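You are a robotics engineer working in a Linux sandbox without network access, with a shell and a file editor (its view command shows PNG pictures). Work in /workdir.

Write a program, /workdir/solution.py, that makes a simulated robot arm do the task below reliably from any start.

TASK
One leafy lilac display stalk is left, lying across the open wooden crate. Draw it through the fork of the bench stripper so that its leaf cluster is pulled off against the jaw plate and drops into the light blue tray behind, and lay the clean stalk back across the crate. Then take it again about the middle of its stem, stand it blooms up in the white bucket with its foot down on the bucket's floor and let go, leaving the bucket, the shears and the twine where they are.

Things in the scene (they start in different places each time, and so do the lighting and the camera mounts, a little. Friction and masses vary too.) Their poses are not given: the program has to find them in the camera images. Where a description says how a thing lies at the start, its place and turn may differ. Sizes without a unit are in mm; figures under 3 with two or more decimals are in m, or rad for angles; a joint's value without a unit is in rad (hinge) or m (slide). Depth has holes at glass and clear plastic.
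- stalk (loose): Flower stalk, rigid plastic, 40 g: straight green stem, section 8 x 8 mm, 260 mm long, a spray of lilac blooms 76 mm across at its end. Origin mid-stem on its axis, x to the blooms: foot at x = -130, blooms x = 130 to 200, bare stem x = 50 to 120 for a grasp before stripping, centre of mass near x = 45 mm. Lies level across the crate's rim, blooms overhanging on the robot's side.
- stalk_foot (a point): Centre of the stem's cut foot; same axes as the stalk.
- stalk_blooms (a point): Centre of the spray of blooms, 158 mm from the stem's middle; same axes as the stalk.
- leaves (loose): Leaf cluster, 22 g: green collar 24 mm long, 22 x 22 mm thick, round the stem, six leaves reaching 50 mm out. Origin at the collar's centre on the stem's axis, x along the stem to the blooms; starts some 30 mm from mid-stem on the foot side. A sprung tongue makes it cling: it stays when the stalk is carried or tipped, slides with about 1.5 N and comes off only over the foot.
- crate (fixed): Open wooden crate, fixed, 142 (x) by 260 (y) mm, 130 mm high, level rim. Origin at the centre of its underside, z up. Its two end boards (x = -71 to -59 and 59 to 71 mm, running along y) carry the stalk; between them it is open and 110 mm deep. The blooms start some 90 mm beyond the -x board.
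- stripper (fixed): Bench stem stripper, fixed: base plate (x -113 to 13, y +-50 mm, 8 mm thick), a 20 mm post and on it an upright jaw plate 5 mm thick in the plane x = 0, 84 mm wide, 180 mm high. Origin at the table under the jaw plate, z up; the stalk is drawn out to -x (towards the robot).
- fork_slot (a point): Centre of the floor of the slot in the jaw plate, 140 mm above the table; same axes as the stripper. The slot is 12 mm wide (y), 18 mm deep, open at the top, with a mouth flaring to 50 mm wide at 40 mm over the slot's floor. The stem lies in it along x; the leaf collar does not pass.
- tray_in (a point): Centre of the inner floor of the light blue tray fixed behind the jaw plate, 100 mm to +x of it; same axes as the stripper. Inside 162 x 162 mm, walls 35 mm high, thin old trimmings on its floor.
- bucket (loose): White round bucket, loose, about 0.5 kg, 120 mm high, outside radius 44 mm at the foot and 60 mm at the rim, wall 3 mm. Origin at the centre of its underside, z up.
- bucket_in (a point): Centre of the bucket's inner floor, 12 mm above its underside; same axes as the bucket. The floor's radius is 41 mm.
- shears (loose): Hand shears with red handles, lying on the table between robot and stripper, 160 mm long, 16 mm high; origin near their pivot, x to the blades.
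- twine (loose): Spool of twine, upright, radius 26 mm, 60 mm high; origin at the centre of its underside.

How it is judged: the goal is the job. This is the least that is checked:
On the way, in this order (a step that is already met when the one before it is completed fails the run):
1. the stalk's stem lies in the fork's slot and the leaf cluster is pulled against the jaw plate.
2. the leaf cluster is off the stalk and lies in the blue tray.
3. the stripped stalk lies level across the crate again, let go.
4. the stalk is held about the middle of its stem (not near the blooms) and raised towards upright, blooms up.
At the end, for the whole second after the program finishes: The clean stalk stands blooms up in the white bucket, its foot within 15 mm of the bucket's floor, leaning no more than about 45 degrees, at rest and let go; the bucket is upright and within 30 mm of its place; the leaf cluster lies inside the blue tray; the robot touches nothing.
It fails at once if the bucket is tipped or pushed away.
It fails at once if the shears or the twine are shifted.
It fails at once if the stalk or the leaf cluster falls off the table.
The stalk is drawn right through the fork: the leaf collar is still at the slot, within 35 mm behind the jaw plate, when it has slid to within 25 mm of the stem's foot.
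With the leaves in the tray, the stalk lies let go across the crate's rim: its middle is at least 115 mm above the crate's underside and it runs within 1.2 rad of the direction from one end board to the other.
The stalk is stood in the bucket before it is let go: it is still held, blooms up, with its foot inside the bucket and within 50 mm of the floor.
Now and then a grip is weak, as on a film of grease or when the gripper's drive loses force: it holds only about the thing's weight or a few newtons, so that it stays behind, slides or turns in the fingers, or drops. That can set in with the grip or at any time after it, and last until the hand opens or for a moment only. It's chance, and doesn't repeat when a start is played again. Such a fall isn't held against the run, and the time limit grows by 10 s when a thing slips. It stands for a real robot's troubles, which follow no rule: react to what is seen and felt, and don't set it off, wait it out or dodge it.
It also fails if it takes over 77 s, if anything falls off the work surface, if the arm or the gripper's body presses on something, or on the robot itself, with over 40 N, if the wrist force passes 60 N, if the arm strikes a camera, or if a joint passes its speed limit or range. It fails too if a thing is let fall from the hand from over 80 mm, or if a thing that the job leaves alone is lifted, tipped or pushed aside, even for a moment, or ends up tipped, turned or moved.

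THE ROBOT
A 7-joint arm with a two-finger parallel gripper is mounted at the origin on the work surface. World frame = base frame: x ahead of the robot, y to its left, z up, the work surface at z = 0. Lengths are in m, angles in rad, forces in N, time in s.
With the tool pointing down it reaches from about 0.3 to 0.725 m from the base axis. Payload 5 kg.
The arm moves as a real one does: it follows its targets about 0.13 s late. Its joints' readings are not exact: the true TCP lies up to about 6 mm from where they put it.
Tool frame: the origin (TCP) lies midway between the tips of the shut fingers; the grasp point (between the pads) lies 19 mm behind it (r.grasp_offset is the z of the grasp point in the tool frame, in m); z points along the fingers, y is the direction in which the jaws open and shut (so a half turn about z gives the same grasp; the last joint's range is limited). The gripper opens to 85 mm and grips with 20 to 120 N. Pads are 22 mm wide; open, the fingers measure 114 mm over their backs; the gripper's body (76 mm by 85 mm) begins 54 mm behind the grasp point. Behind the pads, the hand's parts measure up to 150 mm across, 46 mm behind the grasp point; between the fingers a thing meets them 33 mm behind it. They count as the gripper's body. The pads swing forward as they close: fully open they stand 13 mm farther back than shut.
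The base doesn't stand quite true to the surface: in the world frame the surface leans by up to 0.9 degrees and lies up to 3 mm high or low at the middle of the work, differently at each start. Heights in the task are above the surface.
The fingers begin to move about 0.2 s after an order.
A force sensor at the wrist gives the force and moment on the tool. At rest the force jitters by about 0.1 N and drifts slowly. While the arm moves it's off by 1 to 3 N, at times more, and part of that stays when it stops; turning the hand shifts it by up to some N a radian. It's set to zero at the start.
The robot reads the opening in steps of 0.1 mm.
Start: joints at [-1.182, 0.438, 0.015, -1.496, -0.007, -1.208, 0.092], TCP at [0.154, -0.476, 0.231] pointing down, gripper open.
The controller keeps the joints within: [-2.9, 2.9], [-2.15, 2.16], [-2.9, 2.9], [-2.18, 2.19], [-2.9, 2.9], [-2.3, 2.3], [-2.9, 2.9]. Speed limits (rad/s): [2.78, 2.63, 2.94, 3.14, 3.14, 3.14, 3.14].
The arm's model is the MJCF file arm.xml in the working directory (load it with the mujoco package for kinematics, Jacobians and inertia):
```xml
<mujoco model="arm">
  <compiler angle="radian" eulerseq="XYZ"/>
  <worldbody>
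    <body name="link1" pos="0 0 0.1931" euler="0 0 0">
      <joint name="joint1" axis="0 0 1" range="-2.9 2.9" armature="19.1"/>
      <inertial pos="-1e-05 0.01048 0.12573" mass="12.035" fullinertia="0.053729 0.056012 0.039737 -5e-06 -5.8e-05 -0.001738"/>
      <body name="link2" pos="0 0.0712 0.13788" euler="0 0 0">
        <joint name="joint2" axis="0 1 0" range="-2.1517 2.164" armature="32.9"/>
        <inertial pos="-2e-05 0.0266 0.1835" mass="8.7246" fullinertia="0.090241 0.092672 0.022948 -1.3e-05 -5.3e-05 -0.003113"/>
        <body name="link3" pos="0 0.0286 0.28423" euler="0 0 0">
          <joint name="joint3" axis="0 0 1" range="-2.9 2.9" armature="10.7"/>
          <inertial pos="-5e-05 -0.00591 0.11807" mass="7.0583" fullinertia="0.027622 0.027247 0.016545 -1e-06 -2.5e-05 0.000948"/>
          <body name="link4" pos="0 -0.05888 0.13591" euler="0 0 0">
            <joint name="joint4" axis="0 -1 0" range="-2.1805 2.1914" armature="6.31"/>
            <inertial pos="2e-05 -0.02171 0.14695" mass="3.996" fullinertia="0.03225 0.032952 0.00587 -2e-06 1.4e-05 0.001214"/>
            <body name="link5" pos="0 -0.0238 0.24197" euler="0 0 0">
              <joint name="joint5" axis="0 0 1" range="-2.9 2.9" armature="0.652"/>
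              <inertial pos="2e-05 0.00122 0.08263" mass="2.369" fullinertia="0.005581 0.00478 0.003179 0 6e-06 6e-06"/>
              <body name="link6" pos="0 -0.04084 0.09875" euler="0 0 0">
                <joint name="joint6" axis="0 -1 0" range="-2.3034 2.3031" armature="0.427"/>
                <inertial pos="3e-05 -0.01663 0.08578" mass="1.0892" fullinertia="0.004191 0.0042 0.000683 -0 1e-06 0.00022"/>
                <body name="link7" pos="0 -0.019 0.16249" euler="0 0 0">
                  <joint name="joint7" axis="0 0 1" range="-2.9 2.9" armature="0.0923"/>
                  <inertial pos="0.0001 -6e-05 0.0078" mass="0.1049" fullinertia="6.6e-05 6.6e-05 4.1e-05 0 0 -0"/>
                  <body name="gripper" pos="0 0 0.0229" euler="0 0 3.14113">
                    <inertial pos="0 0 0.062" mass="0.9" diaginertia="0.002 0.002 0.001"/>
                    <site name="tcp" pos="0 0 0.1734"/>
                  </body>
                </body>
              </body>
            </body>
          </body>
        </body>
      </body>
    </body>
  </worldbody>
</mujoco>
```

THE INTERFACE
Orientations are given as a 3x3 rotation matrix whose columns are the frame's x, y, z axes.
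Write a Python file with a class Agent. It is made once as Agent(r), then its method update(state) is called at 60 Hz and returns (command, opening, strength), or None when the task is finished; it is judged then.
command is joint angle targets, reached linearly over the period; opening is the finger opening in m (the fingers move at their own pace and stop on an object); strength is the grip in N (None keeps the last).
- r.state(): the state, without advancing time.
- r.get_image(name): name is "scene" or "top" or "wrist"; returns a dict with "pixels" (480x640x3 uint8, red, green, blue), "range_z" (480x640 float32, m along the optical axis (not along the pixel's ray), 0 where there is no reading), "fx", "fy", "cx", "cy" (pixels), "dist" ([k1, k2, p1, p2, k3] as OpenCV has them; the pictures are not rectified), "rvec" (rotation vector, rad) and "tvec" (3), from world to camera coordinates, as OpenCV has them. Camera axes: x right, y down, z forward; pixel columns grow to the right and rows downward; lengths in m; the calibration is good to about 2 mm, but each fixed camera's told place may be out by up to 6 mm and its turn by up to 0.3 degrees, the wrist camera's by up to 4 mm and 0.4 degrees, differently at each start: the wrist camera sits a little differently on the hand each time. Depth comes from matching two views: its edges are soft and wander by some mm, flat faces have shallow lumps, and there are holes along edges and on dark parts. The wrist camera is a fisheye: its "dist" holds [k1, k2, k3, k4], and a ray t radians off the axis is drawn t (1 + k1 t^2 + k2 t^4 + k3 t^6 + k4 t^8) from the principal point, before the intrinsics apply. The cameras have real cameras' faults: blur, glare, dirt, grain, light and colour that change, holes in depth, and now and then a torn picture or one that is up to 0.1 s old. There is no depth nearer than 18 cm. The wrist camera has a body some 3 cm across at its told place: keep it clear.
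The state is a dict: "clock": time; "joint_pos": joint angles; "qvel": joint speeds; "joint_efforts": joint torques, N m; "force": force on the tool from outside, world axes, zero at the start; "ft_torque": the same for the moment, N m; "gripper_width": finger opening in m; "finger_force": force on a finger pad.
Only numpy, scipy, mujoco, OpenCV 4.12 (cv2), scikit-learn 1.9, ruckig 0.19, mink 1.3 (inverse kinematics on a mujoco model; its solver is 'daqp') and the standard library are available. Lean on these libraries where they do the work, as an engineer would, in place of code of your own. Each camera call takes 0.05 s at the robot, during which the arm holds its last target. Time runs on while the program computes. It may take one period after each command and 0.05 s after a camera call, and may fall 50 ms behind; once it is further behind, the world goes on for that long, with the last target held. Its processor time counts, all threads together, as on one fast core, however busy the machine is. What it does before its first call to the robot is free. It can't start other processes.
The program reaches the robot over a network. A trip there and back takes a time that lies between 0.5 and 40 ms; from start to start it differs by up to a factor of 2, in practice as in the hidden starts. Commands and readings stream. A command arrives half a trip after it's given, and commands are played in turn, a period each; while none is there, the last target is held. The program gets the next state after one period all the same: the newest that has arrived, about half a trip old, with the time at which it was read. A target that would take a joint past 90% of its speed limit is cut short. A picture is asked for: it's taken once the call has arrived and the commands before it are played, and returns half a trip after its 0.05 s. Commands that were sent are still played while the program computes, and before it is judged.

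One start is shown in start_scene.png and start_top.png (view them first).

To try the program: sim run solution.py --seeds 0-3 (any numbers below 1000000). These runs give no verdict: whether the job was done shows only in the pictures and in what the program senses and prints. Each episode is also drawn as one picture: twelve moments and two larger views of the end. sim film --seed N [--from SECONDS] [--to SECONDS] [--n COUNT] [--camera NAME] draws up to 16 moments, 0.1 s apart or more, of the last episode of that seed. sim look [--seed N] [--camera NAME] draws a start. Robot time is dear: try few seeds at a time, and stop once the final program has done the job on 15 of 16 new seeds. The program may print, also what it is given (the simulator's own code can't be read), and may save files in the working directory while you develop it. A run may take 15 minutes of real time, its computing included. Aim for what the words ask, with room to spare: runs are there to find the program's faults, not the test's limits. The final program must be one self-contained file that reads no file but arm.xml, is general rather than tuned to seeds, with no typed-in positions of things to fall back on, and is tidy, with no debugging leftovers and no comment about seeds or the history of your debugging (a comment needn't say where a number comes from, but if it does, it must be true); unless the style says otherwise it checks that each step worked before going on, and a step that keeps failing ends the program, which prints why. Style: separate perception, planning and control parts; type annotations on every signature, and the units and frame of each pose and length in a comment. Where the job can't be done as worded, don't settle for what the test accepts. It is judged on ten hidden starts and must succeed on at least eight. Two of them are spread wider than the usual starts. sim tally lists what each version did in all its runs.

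View /workdir/start_scene.png

View /workdir/start_top.png

```bash
cd /workdir; ls -la; cat arm.xml | head -5; sim --help; sim run --help; sim look --help; sim film --help; nproc
```

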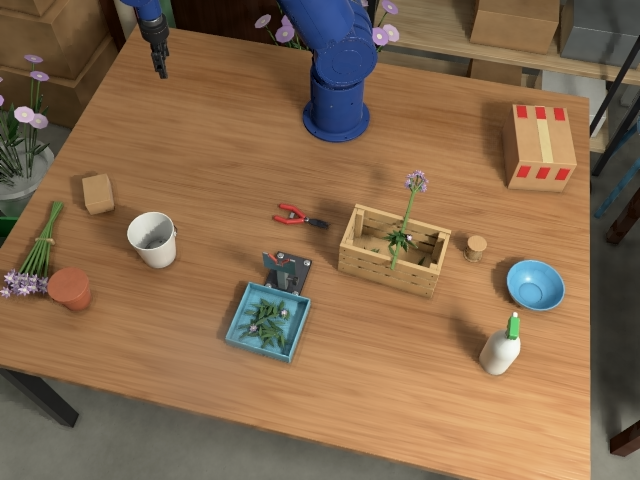

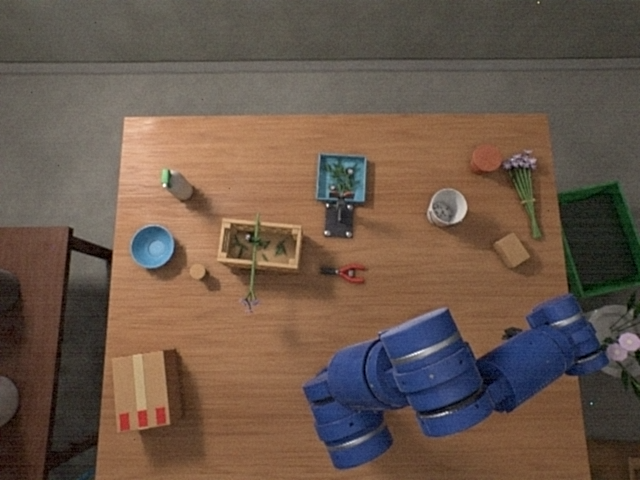

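```text
total 768
drwxr-xr-x  3 agent agent   4096 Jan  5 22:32 .
drwxr-xr-x 23 root  root    4096 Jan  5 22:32 ..
-rw-r--r--  1 agent agent   2420 Jan  1  1970 arm.xml
drwxr-xr-x  2 agent agent   4096 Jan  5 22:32 pics
-rw-r--r--  1 agent agent 356639 Jan  1  1970 start_scene.png
-rw-r--r--  1 agent agent 407630 Jan  1  1970 start_top.png
<mujoco model="arm">
  <compiler angle="radian" eulerseq="XYZ"/>
  <worldbody>
    <body name="link1" pos="0 0 0.1931" euler="0 0 0">
      <joint name="joint1" axis="0 0 1" range="-2.9 2.9" armature="19.1"/>
usage: sim [-h] {run,look,film,tally} ...

positional arguments:
  {run,look,film,tally}

options:
  -h, --help            show this help message and exit
usage: sim run [-h] [--seeds SEEDS] [--film] program

positional arguments:
  program

options:
  -h, --help     show this help message and exit
  --seeds SEEDS
  --film
usage: sim look [-h] [--seed SEED] [--camera CAMERA]

options:
  -h, --help       show this help message and exit
  --seed SEED
  --camera CAMERA
usage: sim film [-h] [--seed SEED] [--from START] [--to STOP] [--n N]
                [--camera CAMERA]

options:
  -h, --help       show this help message and exit
  --seed SEED
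  --from START
  --to STOP
  --n N
  --camera CAMERA
4
```

```bash
cd /workdir; for s in 1 2 3 4 5 6; do sim look --seed $s --camera scene; done; sim look --seed 1 --camera wrist; sim look --seed 1; ls pics; sim tally; which python python3; python3 -c "import matplotlib; print(matplotlib.__version__)"
```

```text
picture: /workdir/pics/look_1.png
picture: /workdir/pics/look_2.png
picture: /workdir/pics/look_3.png
picture: /workdir/pics/look_4.png
picture: /workdir/pics/look_5.png
picture: /workdir/pics/look_6.png
picture: /workdir/pics/look_7.png
picture: /workdir/pics/look_8.png
look_1.png
look_2.png
look_3.png
look_4.png
look_5.png
look_6.png
look_7.png
look_8.png
no runs yet
/bin/python
/bin/python3
Traceback (most recent call last):
  File "<string>", line 1, in <module>
    import matplotlib; print(matplotlib.__version__)
    ^^^^^^^^^^^^^^^^^
ModuleNotFoundError: No module named 'matplotlib'
```

```bash
cd /workdir; python3 -c "
import cv2,numpy as np
im=[cv2.imread(f'pics/look_{i}.png') for i in range(1,9)]
print([i.shape for i in im])
cv2.imwrite('m.png',np.vstack([np.hstack(im[0:3]),np.hstack(im[3:6])]))"
```

View /workdir/m.png

View /workdir/pics/look_7.png

```text
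[(480, 640, 3), (480, 640, 3), (480, 640, 3), (480, 640, 3), (480, 640, 3), (480, 640, 3), (480, 640, 3), (480, 640, 3)]
```

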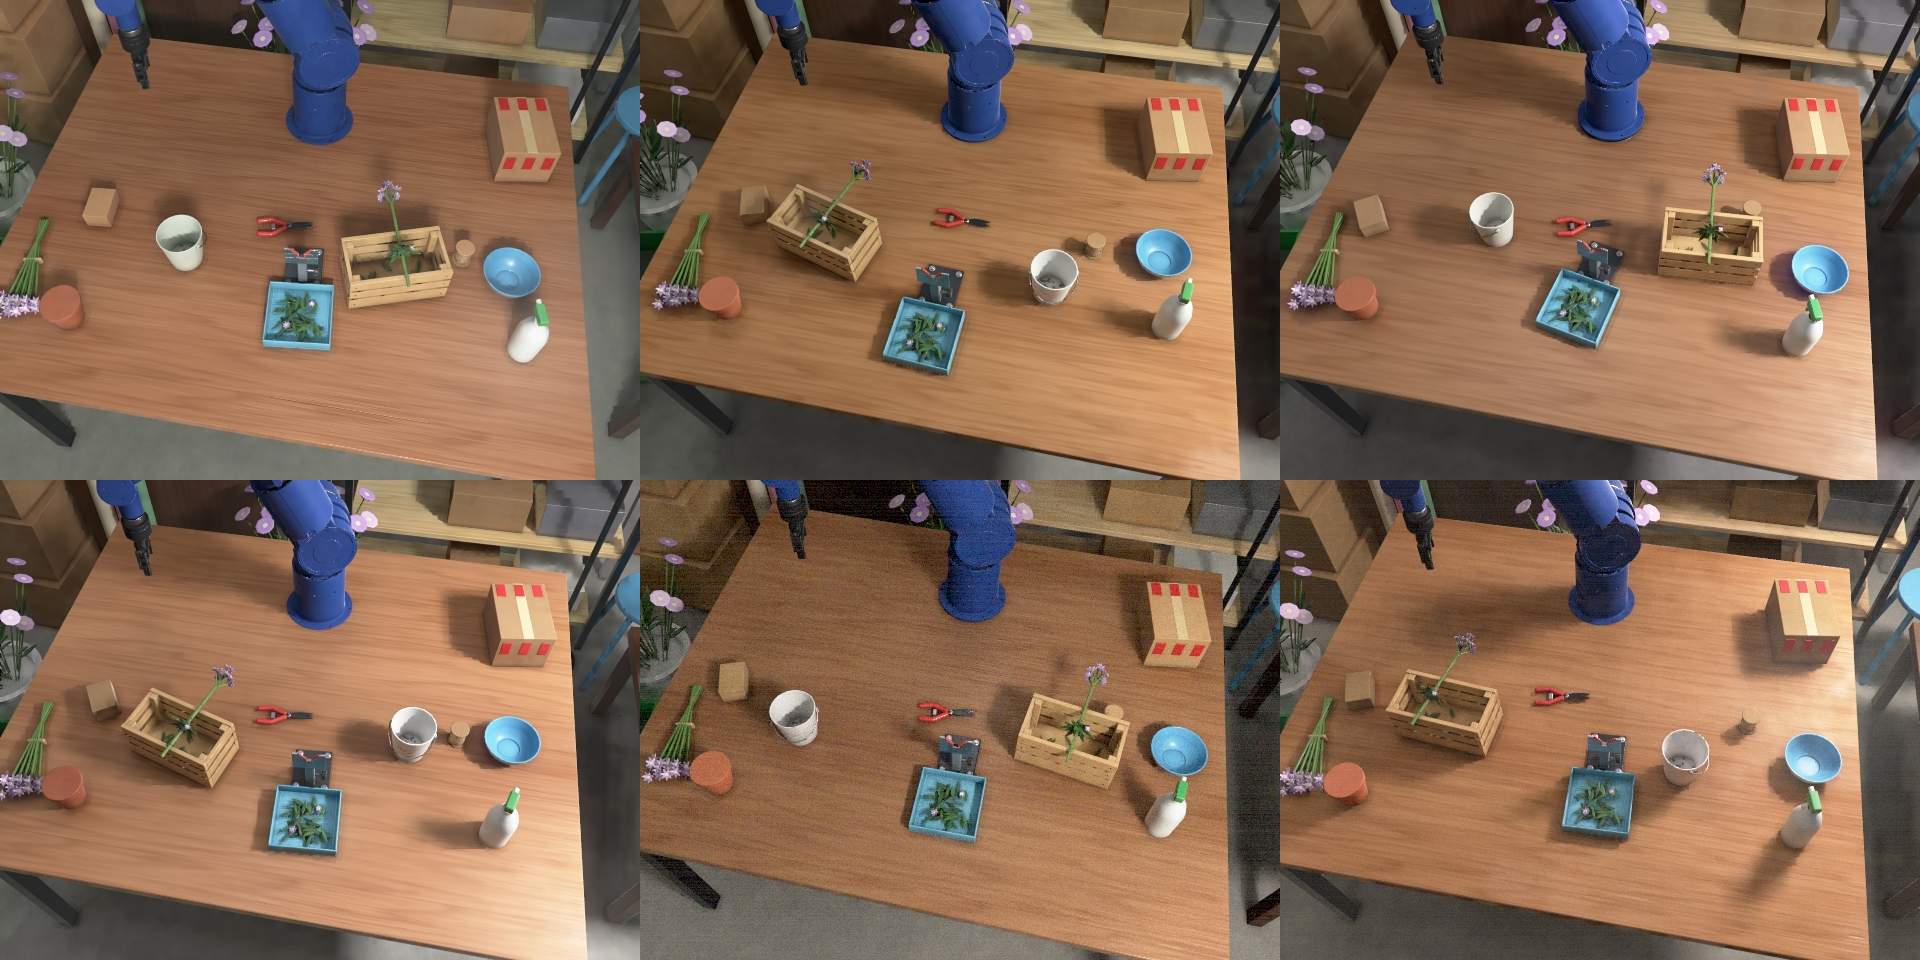

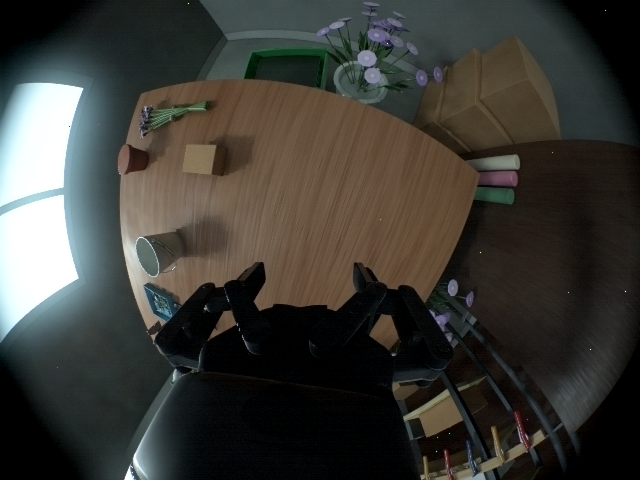

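```bash
cd /workdir; mkdir -p data; cat > cap.py <<'E'
import numpy as np, pickle, time, os
class Agent:
    def __init__(s,r):
        s.r=r
    def update(s,st):
        r=s.r
        d={'st':st,'go':r.grasp_offset}
        for k in range(2):
            for n in('scene','top','wrist'): d[n+str(k)]=r.get_image(n)
        tag='%08.0f'%(abs(d['top0']['tvec'][0])*1e7)
        pickle.dump(d,open(f'data/start_{tag}.pk','wb'))
        print(tag,st,r.grasp_offset,r.state()['clock'], [a for a in dir(r) if a[0]!='_'])
        return None
E
sim run cap.py --seeds 0-7; ls data
```

```text
seed 0: ran (1.74 s)
  peaks (forces smoothed over 0.04 s; joint_speed as a share of its limit): {'wrist_N': 0.03, 'joint_speed': 0.0}
  printed:
    00751395 {'clock': 0.0, 'joint_pos': array([-1.18171557,  0.43812119,  0.01512214, -1.49680491, -0.00671411,
           -1.20805033,  0.09173754]), 'qvel': array([-2.97550461e-03, -1.15493021e-03, -2.53416065e-03,  3.35473610e-06,
            1.26673097e-03,  4.51184030e-03,  4.94046409e-04]), 'joint_efforts': array([-2.80212676e-01, -5.18626183e+01, -3.47462141e+00,  2.61103559e+01,
           -1.12932890e+00, -1.44902736e-02,  1.19140615e-02]), 'force': array([0., 0., 0.]), 'ft_torque': array([-0.00405777, -0.00262471, -0.00610352]), 'finger_force': 0.0, 'gripper_width': 0.08536500000000001} -0.0187 0.4333 ['Unreachable', 'get_image', 'grasp_offset', 'state']
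seed 1: ran (1.75 s)
  peaks (forces smoothed over 0.04 s; joint_speed as a share of its limit): {'wrist_N': 0.03, 'joint_speed': 0.0}
  printed:
    00996364 {'clock': 0.0, 'joint_pos': array([-1.18170538,  0.4381459 ,  0.01508152, -1.49682775, -0.00671065,
           -1.20798571,  0.09168996]), 'qvel': array([-0.00261045, -0.00017113,  0.00311539,  0.00225124,  0.00171644,
            0.00216792,  0.00121854]), 'joint_efforts': array([ 5.53142716e-01, -5.20798573e+01, -3.17728448e+00,  1.89043818e+01,
           -1.07207181e+00, -1.83597828e-02,  1.17408346e-02]), 'force': array([0., 0., 0.]), 'ft_torque': array([ 0.00602302, -0.01378039,  0.00407707]), 'finger_force': 0.0, 'gripper_width': 0.08536500000000001} -0.0187 0.4417 ['Unreachable', 'get_image', 'grasp_offset', 'state']
seed 2: ran (1.74 s)
  peaks (forces smoothed over 0.04 s; joint_speed as a share of its limit): {'wrist_N': 0.03, 'joint_speed': 0.0}
  printed:
    01087918 {'clock': 0.0, 'joint_pos': array([-1.1816556 ,  0.43814352,  0.01510571, -1.4968075 , -0.00673268,
           -1.20796763,  0.09170594]), 'qvel': array([ 0.00180379,  0.00101799,  0.00165737, -0.00221959,  0.00133338,
            0.00063356,  0.00043192]), 'joint_efforts': array([-4.85335960e-01, -7.03154401e+01, -3.55652313e+00,  1.89374652e+01,
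           -1.13647133e+00, -1.11718684e-02, -2.05525482e-03]), 'force': array([0., 0., 0.]), 'ft_torque': array([ 0.00151688,  0.00791364, -0.00431007]), 'finger_force': 0.0, 'gripper_width': 0.08536500000000001} -0.0187 0.4333 ['Unreachable', 'get_image', 'grasp_offset', 'state']
seed 3: ran (1.75 s)
  peaks (forces smoothed over 0.04 s; joint_speed as a share of its limit): {'wrist_N': 0.03, 'joint_speed': 0.0}
  printed:
    00767856 {'clock': 0.0, 'joint_pos': array([-1.18167407,  0.43814627,  0.01508828, -1.49680681, -0.00667246,
           -1.20799717,  0.09171374]), 'qvel': array([ 2.56859183e-04,  1.63075793e-03, -3.97355856e-04, -1.75783849e-03,
           -2.68636754e-05, -1.49888345e-03,  4.45517732e-05]), 'joint_efforts': array([-7.65307470e-01, -5.24217552e+01, -3.82022442e+00,  2.59598059e+01,
           -1.15880023e+00, -3.69951996e-02,  1.43881074e-02]), 'force': array([0., 0., 0.]), 'ft_torque': array([-0.00400858, -0.00557265, -0.00852155]), 'finger_force': 0.0, 'gripper_width': 0.08536500000000001} -0.0187 0.4417 ['Unreachable', 'get_image', 'grasp_offset', 'state']
seed 4: ran (1.78 s)
  peaks (forces smoothed over 0.04 s; joint_speed as a share of its limit): {'wrist_N': 0.02, 'joint_speed': 0.0}
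  printed:
    00421942 {'clock': 0.0, 'joint_pos': array([-1.18169816,  0.43814906,  0.01509217, -1.49678832, -0.00670514,
           -1.20799929,  0.09166139]), 'qvel': array([-0.00078611, -0.00150124, -0.0013869 ,  0.00081565,  0.00114411,
           -0.0012213 ,  0.00032466]), 'joint_efforts': array([ 4.66494931e-01, -5.22877498e+01, -3.27381996e+00,  1.88591344e+01,
           -1.09321345e+00, -1.82336888e-02, -5.23587769e-03]), 'force': array([0., 0., 0.]), 'ft_torque': array([ 0.01582807, -0.01136838,  0.01699754]), 'finger_force': 0.0, 'gripper_width': 0.08536500000000001} -0.0187 0.4667 ['Unreachable', 'get_image', 'grasp_offset', 'state']
seed 5: ran (1.8 s)
  peaks (forces smoothed over 0.04 s; joint_speed as a share of its limit): {'wrist_N': 0.03, 'joint_speed': 0.0}
  printed:
    01133228 {'clock': 0.0, 'joint_pos': array([-1.18167769,  0.43811578,  0.01509119, -1.49684805, -0.00669708,
           -1.2080323 ,  0.09165407]), 'qvel': array([-0.00144978, -0.00257915,  0.00075071,  0.00014268,  0.00145565,
           -0.00382875, -0.00179188]), 'joint_efforts': array([-4.31302385e-01, -5.16203324e+01, -3.47955277e+00,  1.89550359e+01,
           -1.14145990e+00, -3.53804291e-03,  1.72607921e-02]), 'force': array([0., 0., 0.]), 'ft_torque': array([-0.00133765,  0.00358048,  0.00573954]), 'finger_force': 0.0, 'gripper_width': 0.08536500000000001} -0.0187 0.4833 ['Unreachable', 'get_image', 'grasp_offset', 'state']
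seed 6: ran (1.78 s)
  peaks (forces smoothed over 0.04 s; joint_speed as a share of its limit): {'wrist_N': 0.02, 'joint_speed': 0.0}
  printed:
    00534426 {'clock': 0.0, 'joint_pos': array([-1.18172835,  0.43811575,  0.01508412, -1.49681979, -0.00674406,
           -1.20797136,  0.09169559]), 'qvel': array([ 8.14866659e-06, -1.28215826e-03, -6.79814295e-04,  1.17354845e-03,
            6.66477139e-04, -9.61178762e-04,  5.06283377e-04]), 'joint_efforts': array([ 3.76746849e-01, -5.19307661e+01, -3.22769203e+00,  1.89173226e+01,
           -1.10437267e+00, -7.95443528e-03,  2.72655279e-03]), 'force': array([0., 0., 0.]), 'ft_torque': array([0.00696346, 0.00253408, 0.0032297 ]), 'finger_force': 0.0, 'gripper_width': 0.08536500000000001} -0.0187 0.4667 ['Unreachable', 'get_image', 'grasp_offset', 'state']
seed 7: ran (1.81 s)
  peaks (forces smoothed over 0.04 s; joint_speed as a share of its limit): {'wrist_N': 0.02, 'joint_speed': 0.0}
  printed:
    00370798 {'clock': 0.0, 'joint_pos': array([-1.18170132,  0.43814459,  0.01508912, -1.49685597, -0.00670013,
           -1.208024  ,  0.09169438]), 'qvel': array([ 7.01222999e-05,  2.67829655e-04,  2.57438031e-03, -1.97785022e-03,
            8.99011877e-04,  1.57032199e-03, -9.29563685e-04]), 'joint_efforts': array([-6.96579461e-01, -5.18217154e+01, -3.66695822e+00,  1.89505776e+01,
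           -1.15775788e+00, -2.34578897e-02,  1.29112246e-02]), 'force': array([0., 0., 0.]), 'ft_torque': array([-0.00850012,  0.0056924 ,  0.01542107]), 'finger_force': 0.0, 'gripper_width': 0.08536500000000001} -0.0187 0.4917 ['Unreachable', 'get_image', 'grasp_offset', 'state']
8 run
start_00370798.pk
start_00421942.pk
start_00534426.pk
start_00751395.pk
start_00767856.pk
start_00996364.pk
start_01087918.pk
start_01133228.pk
```

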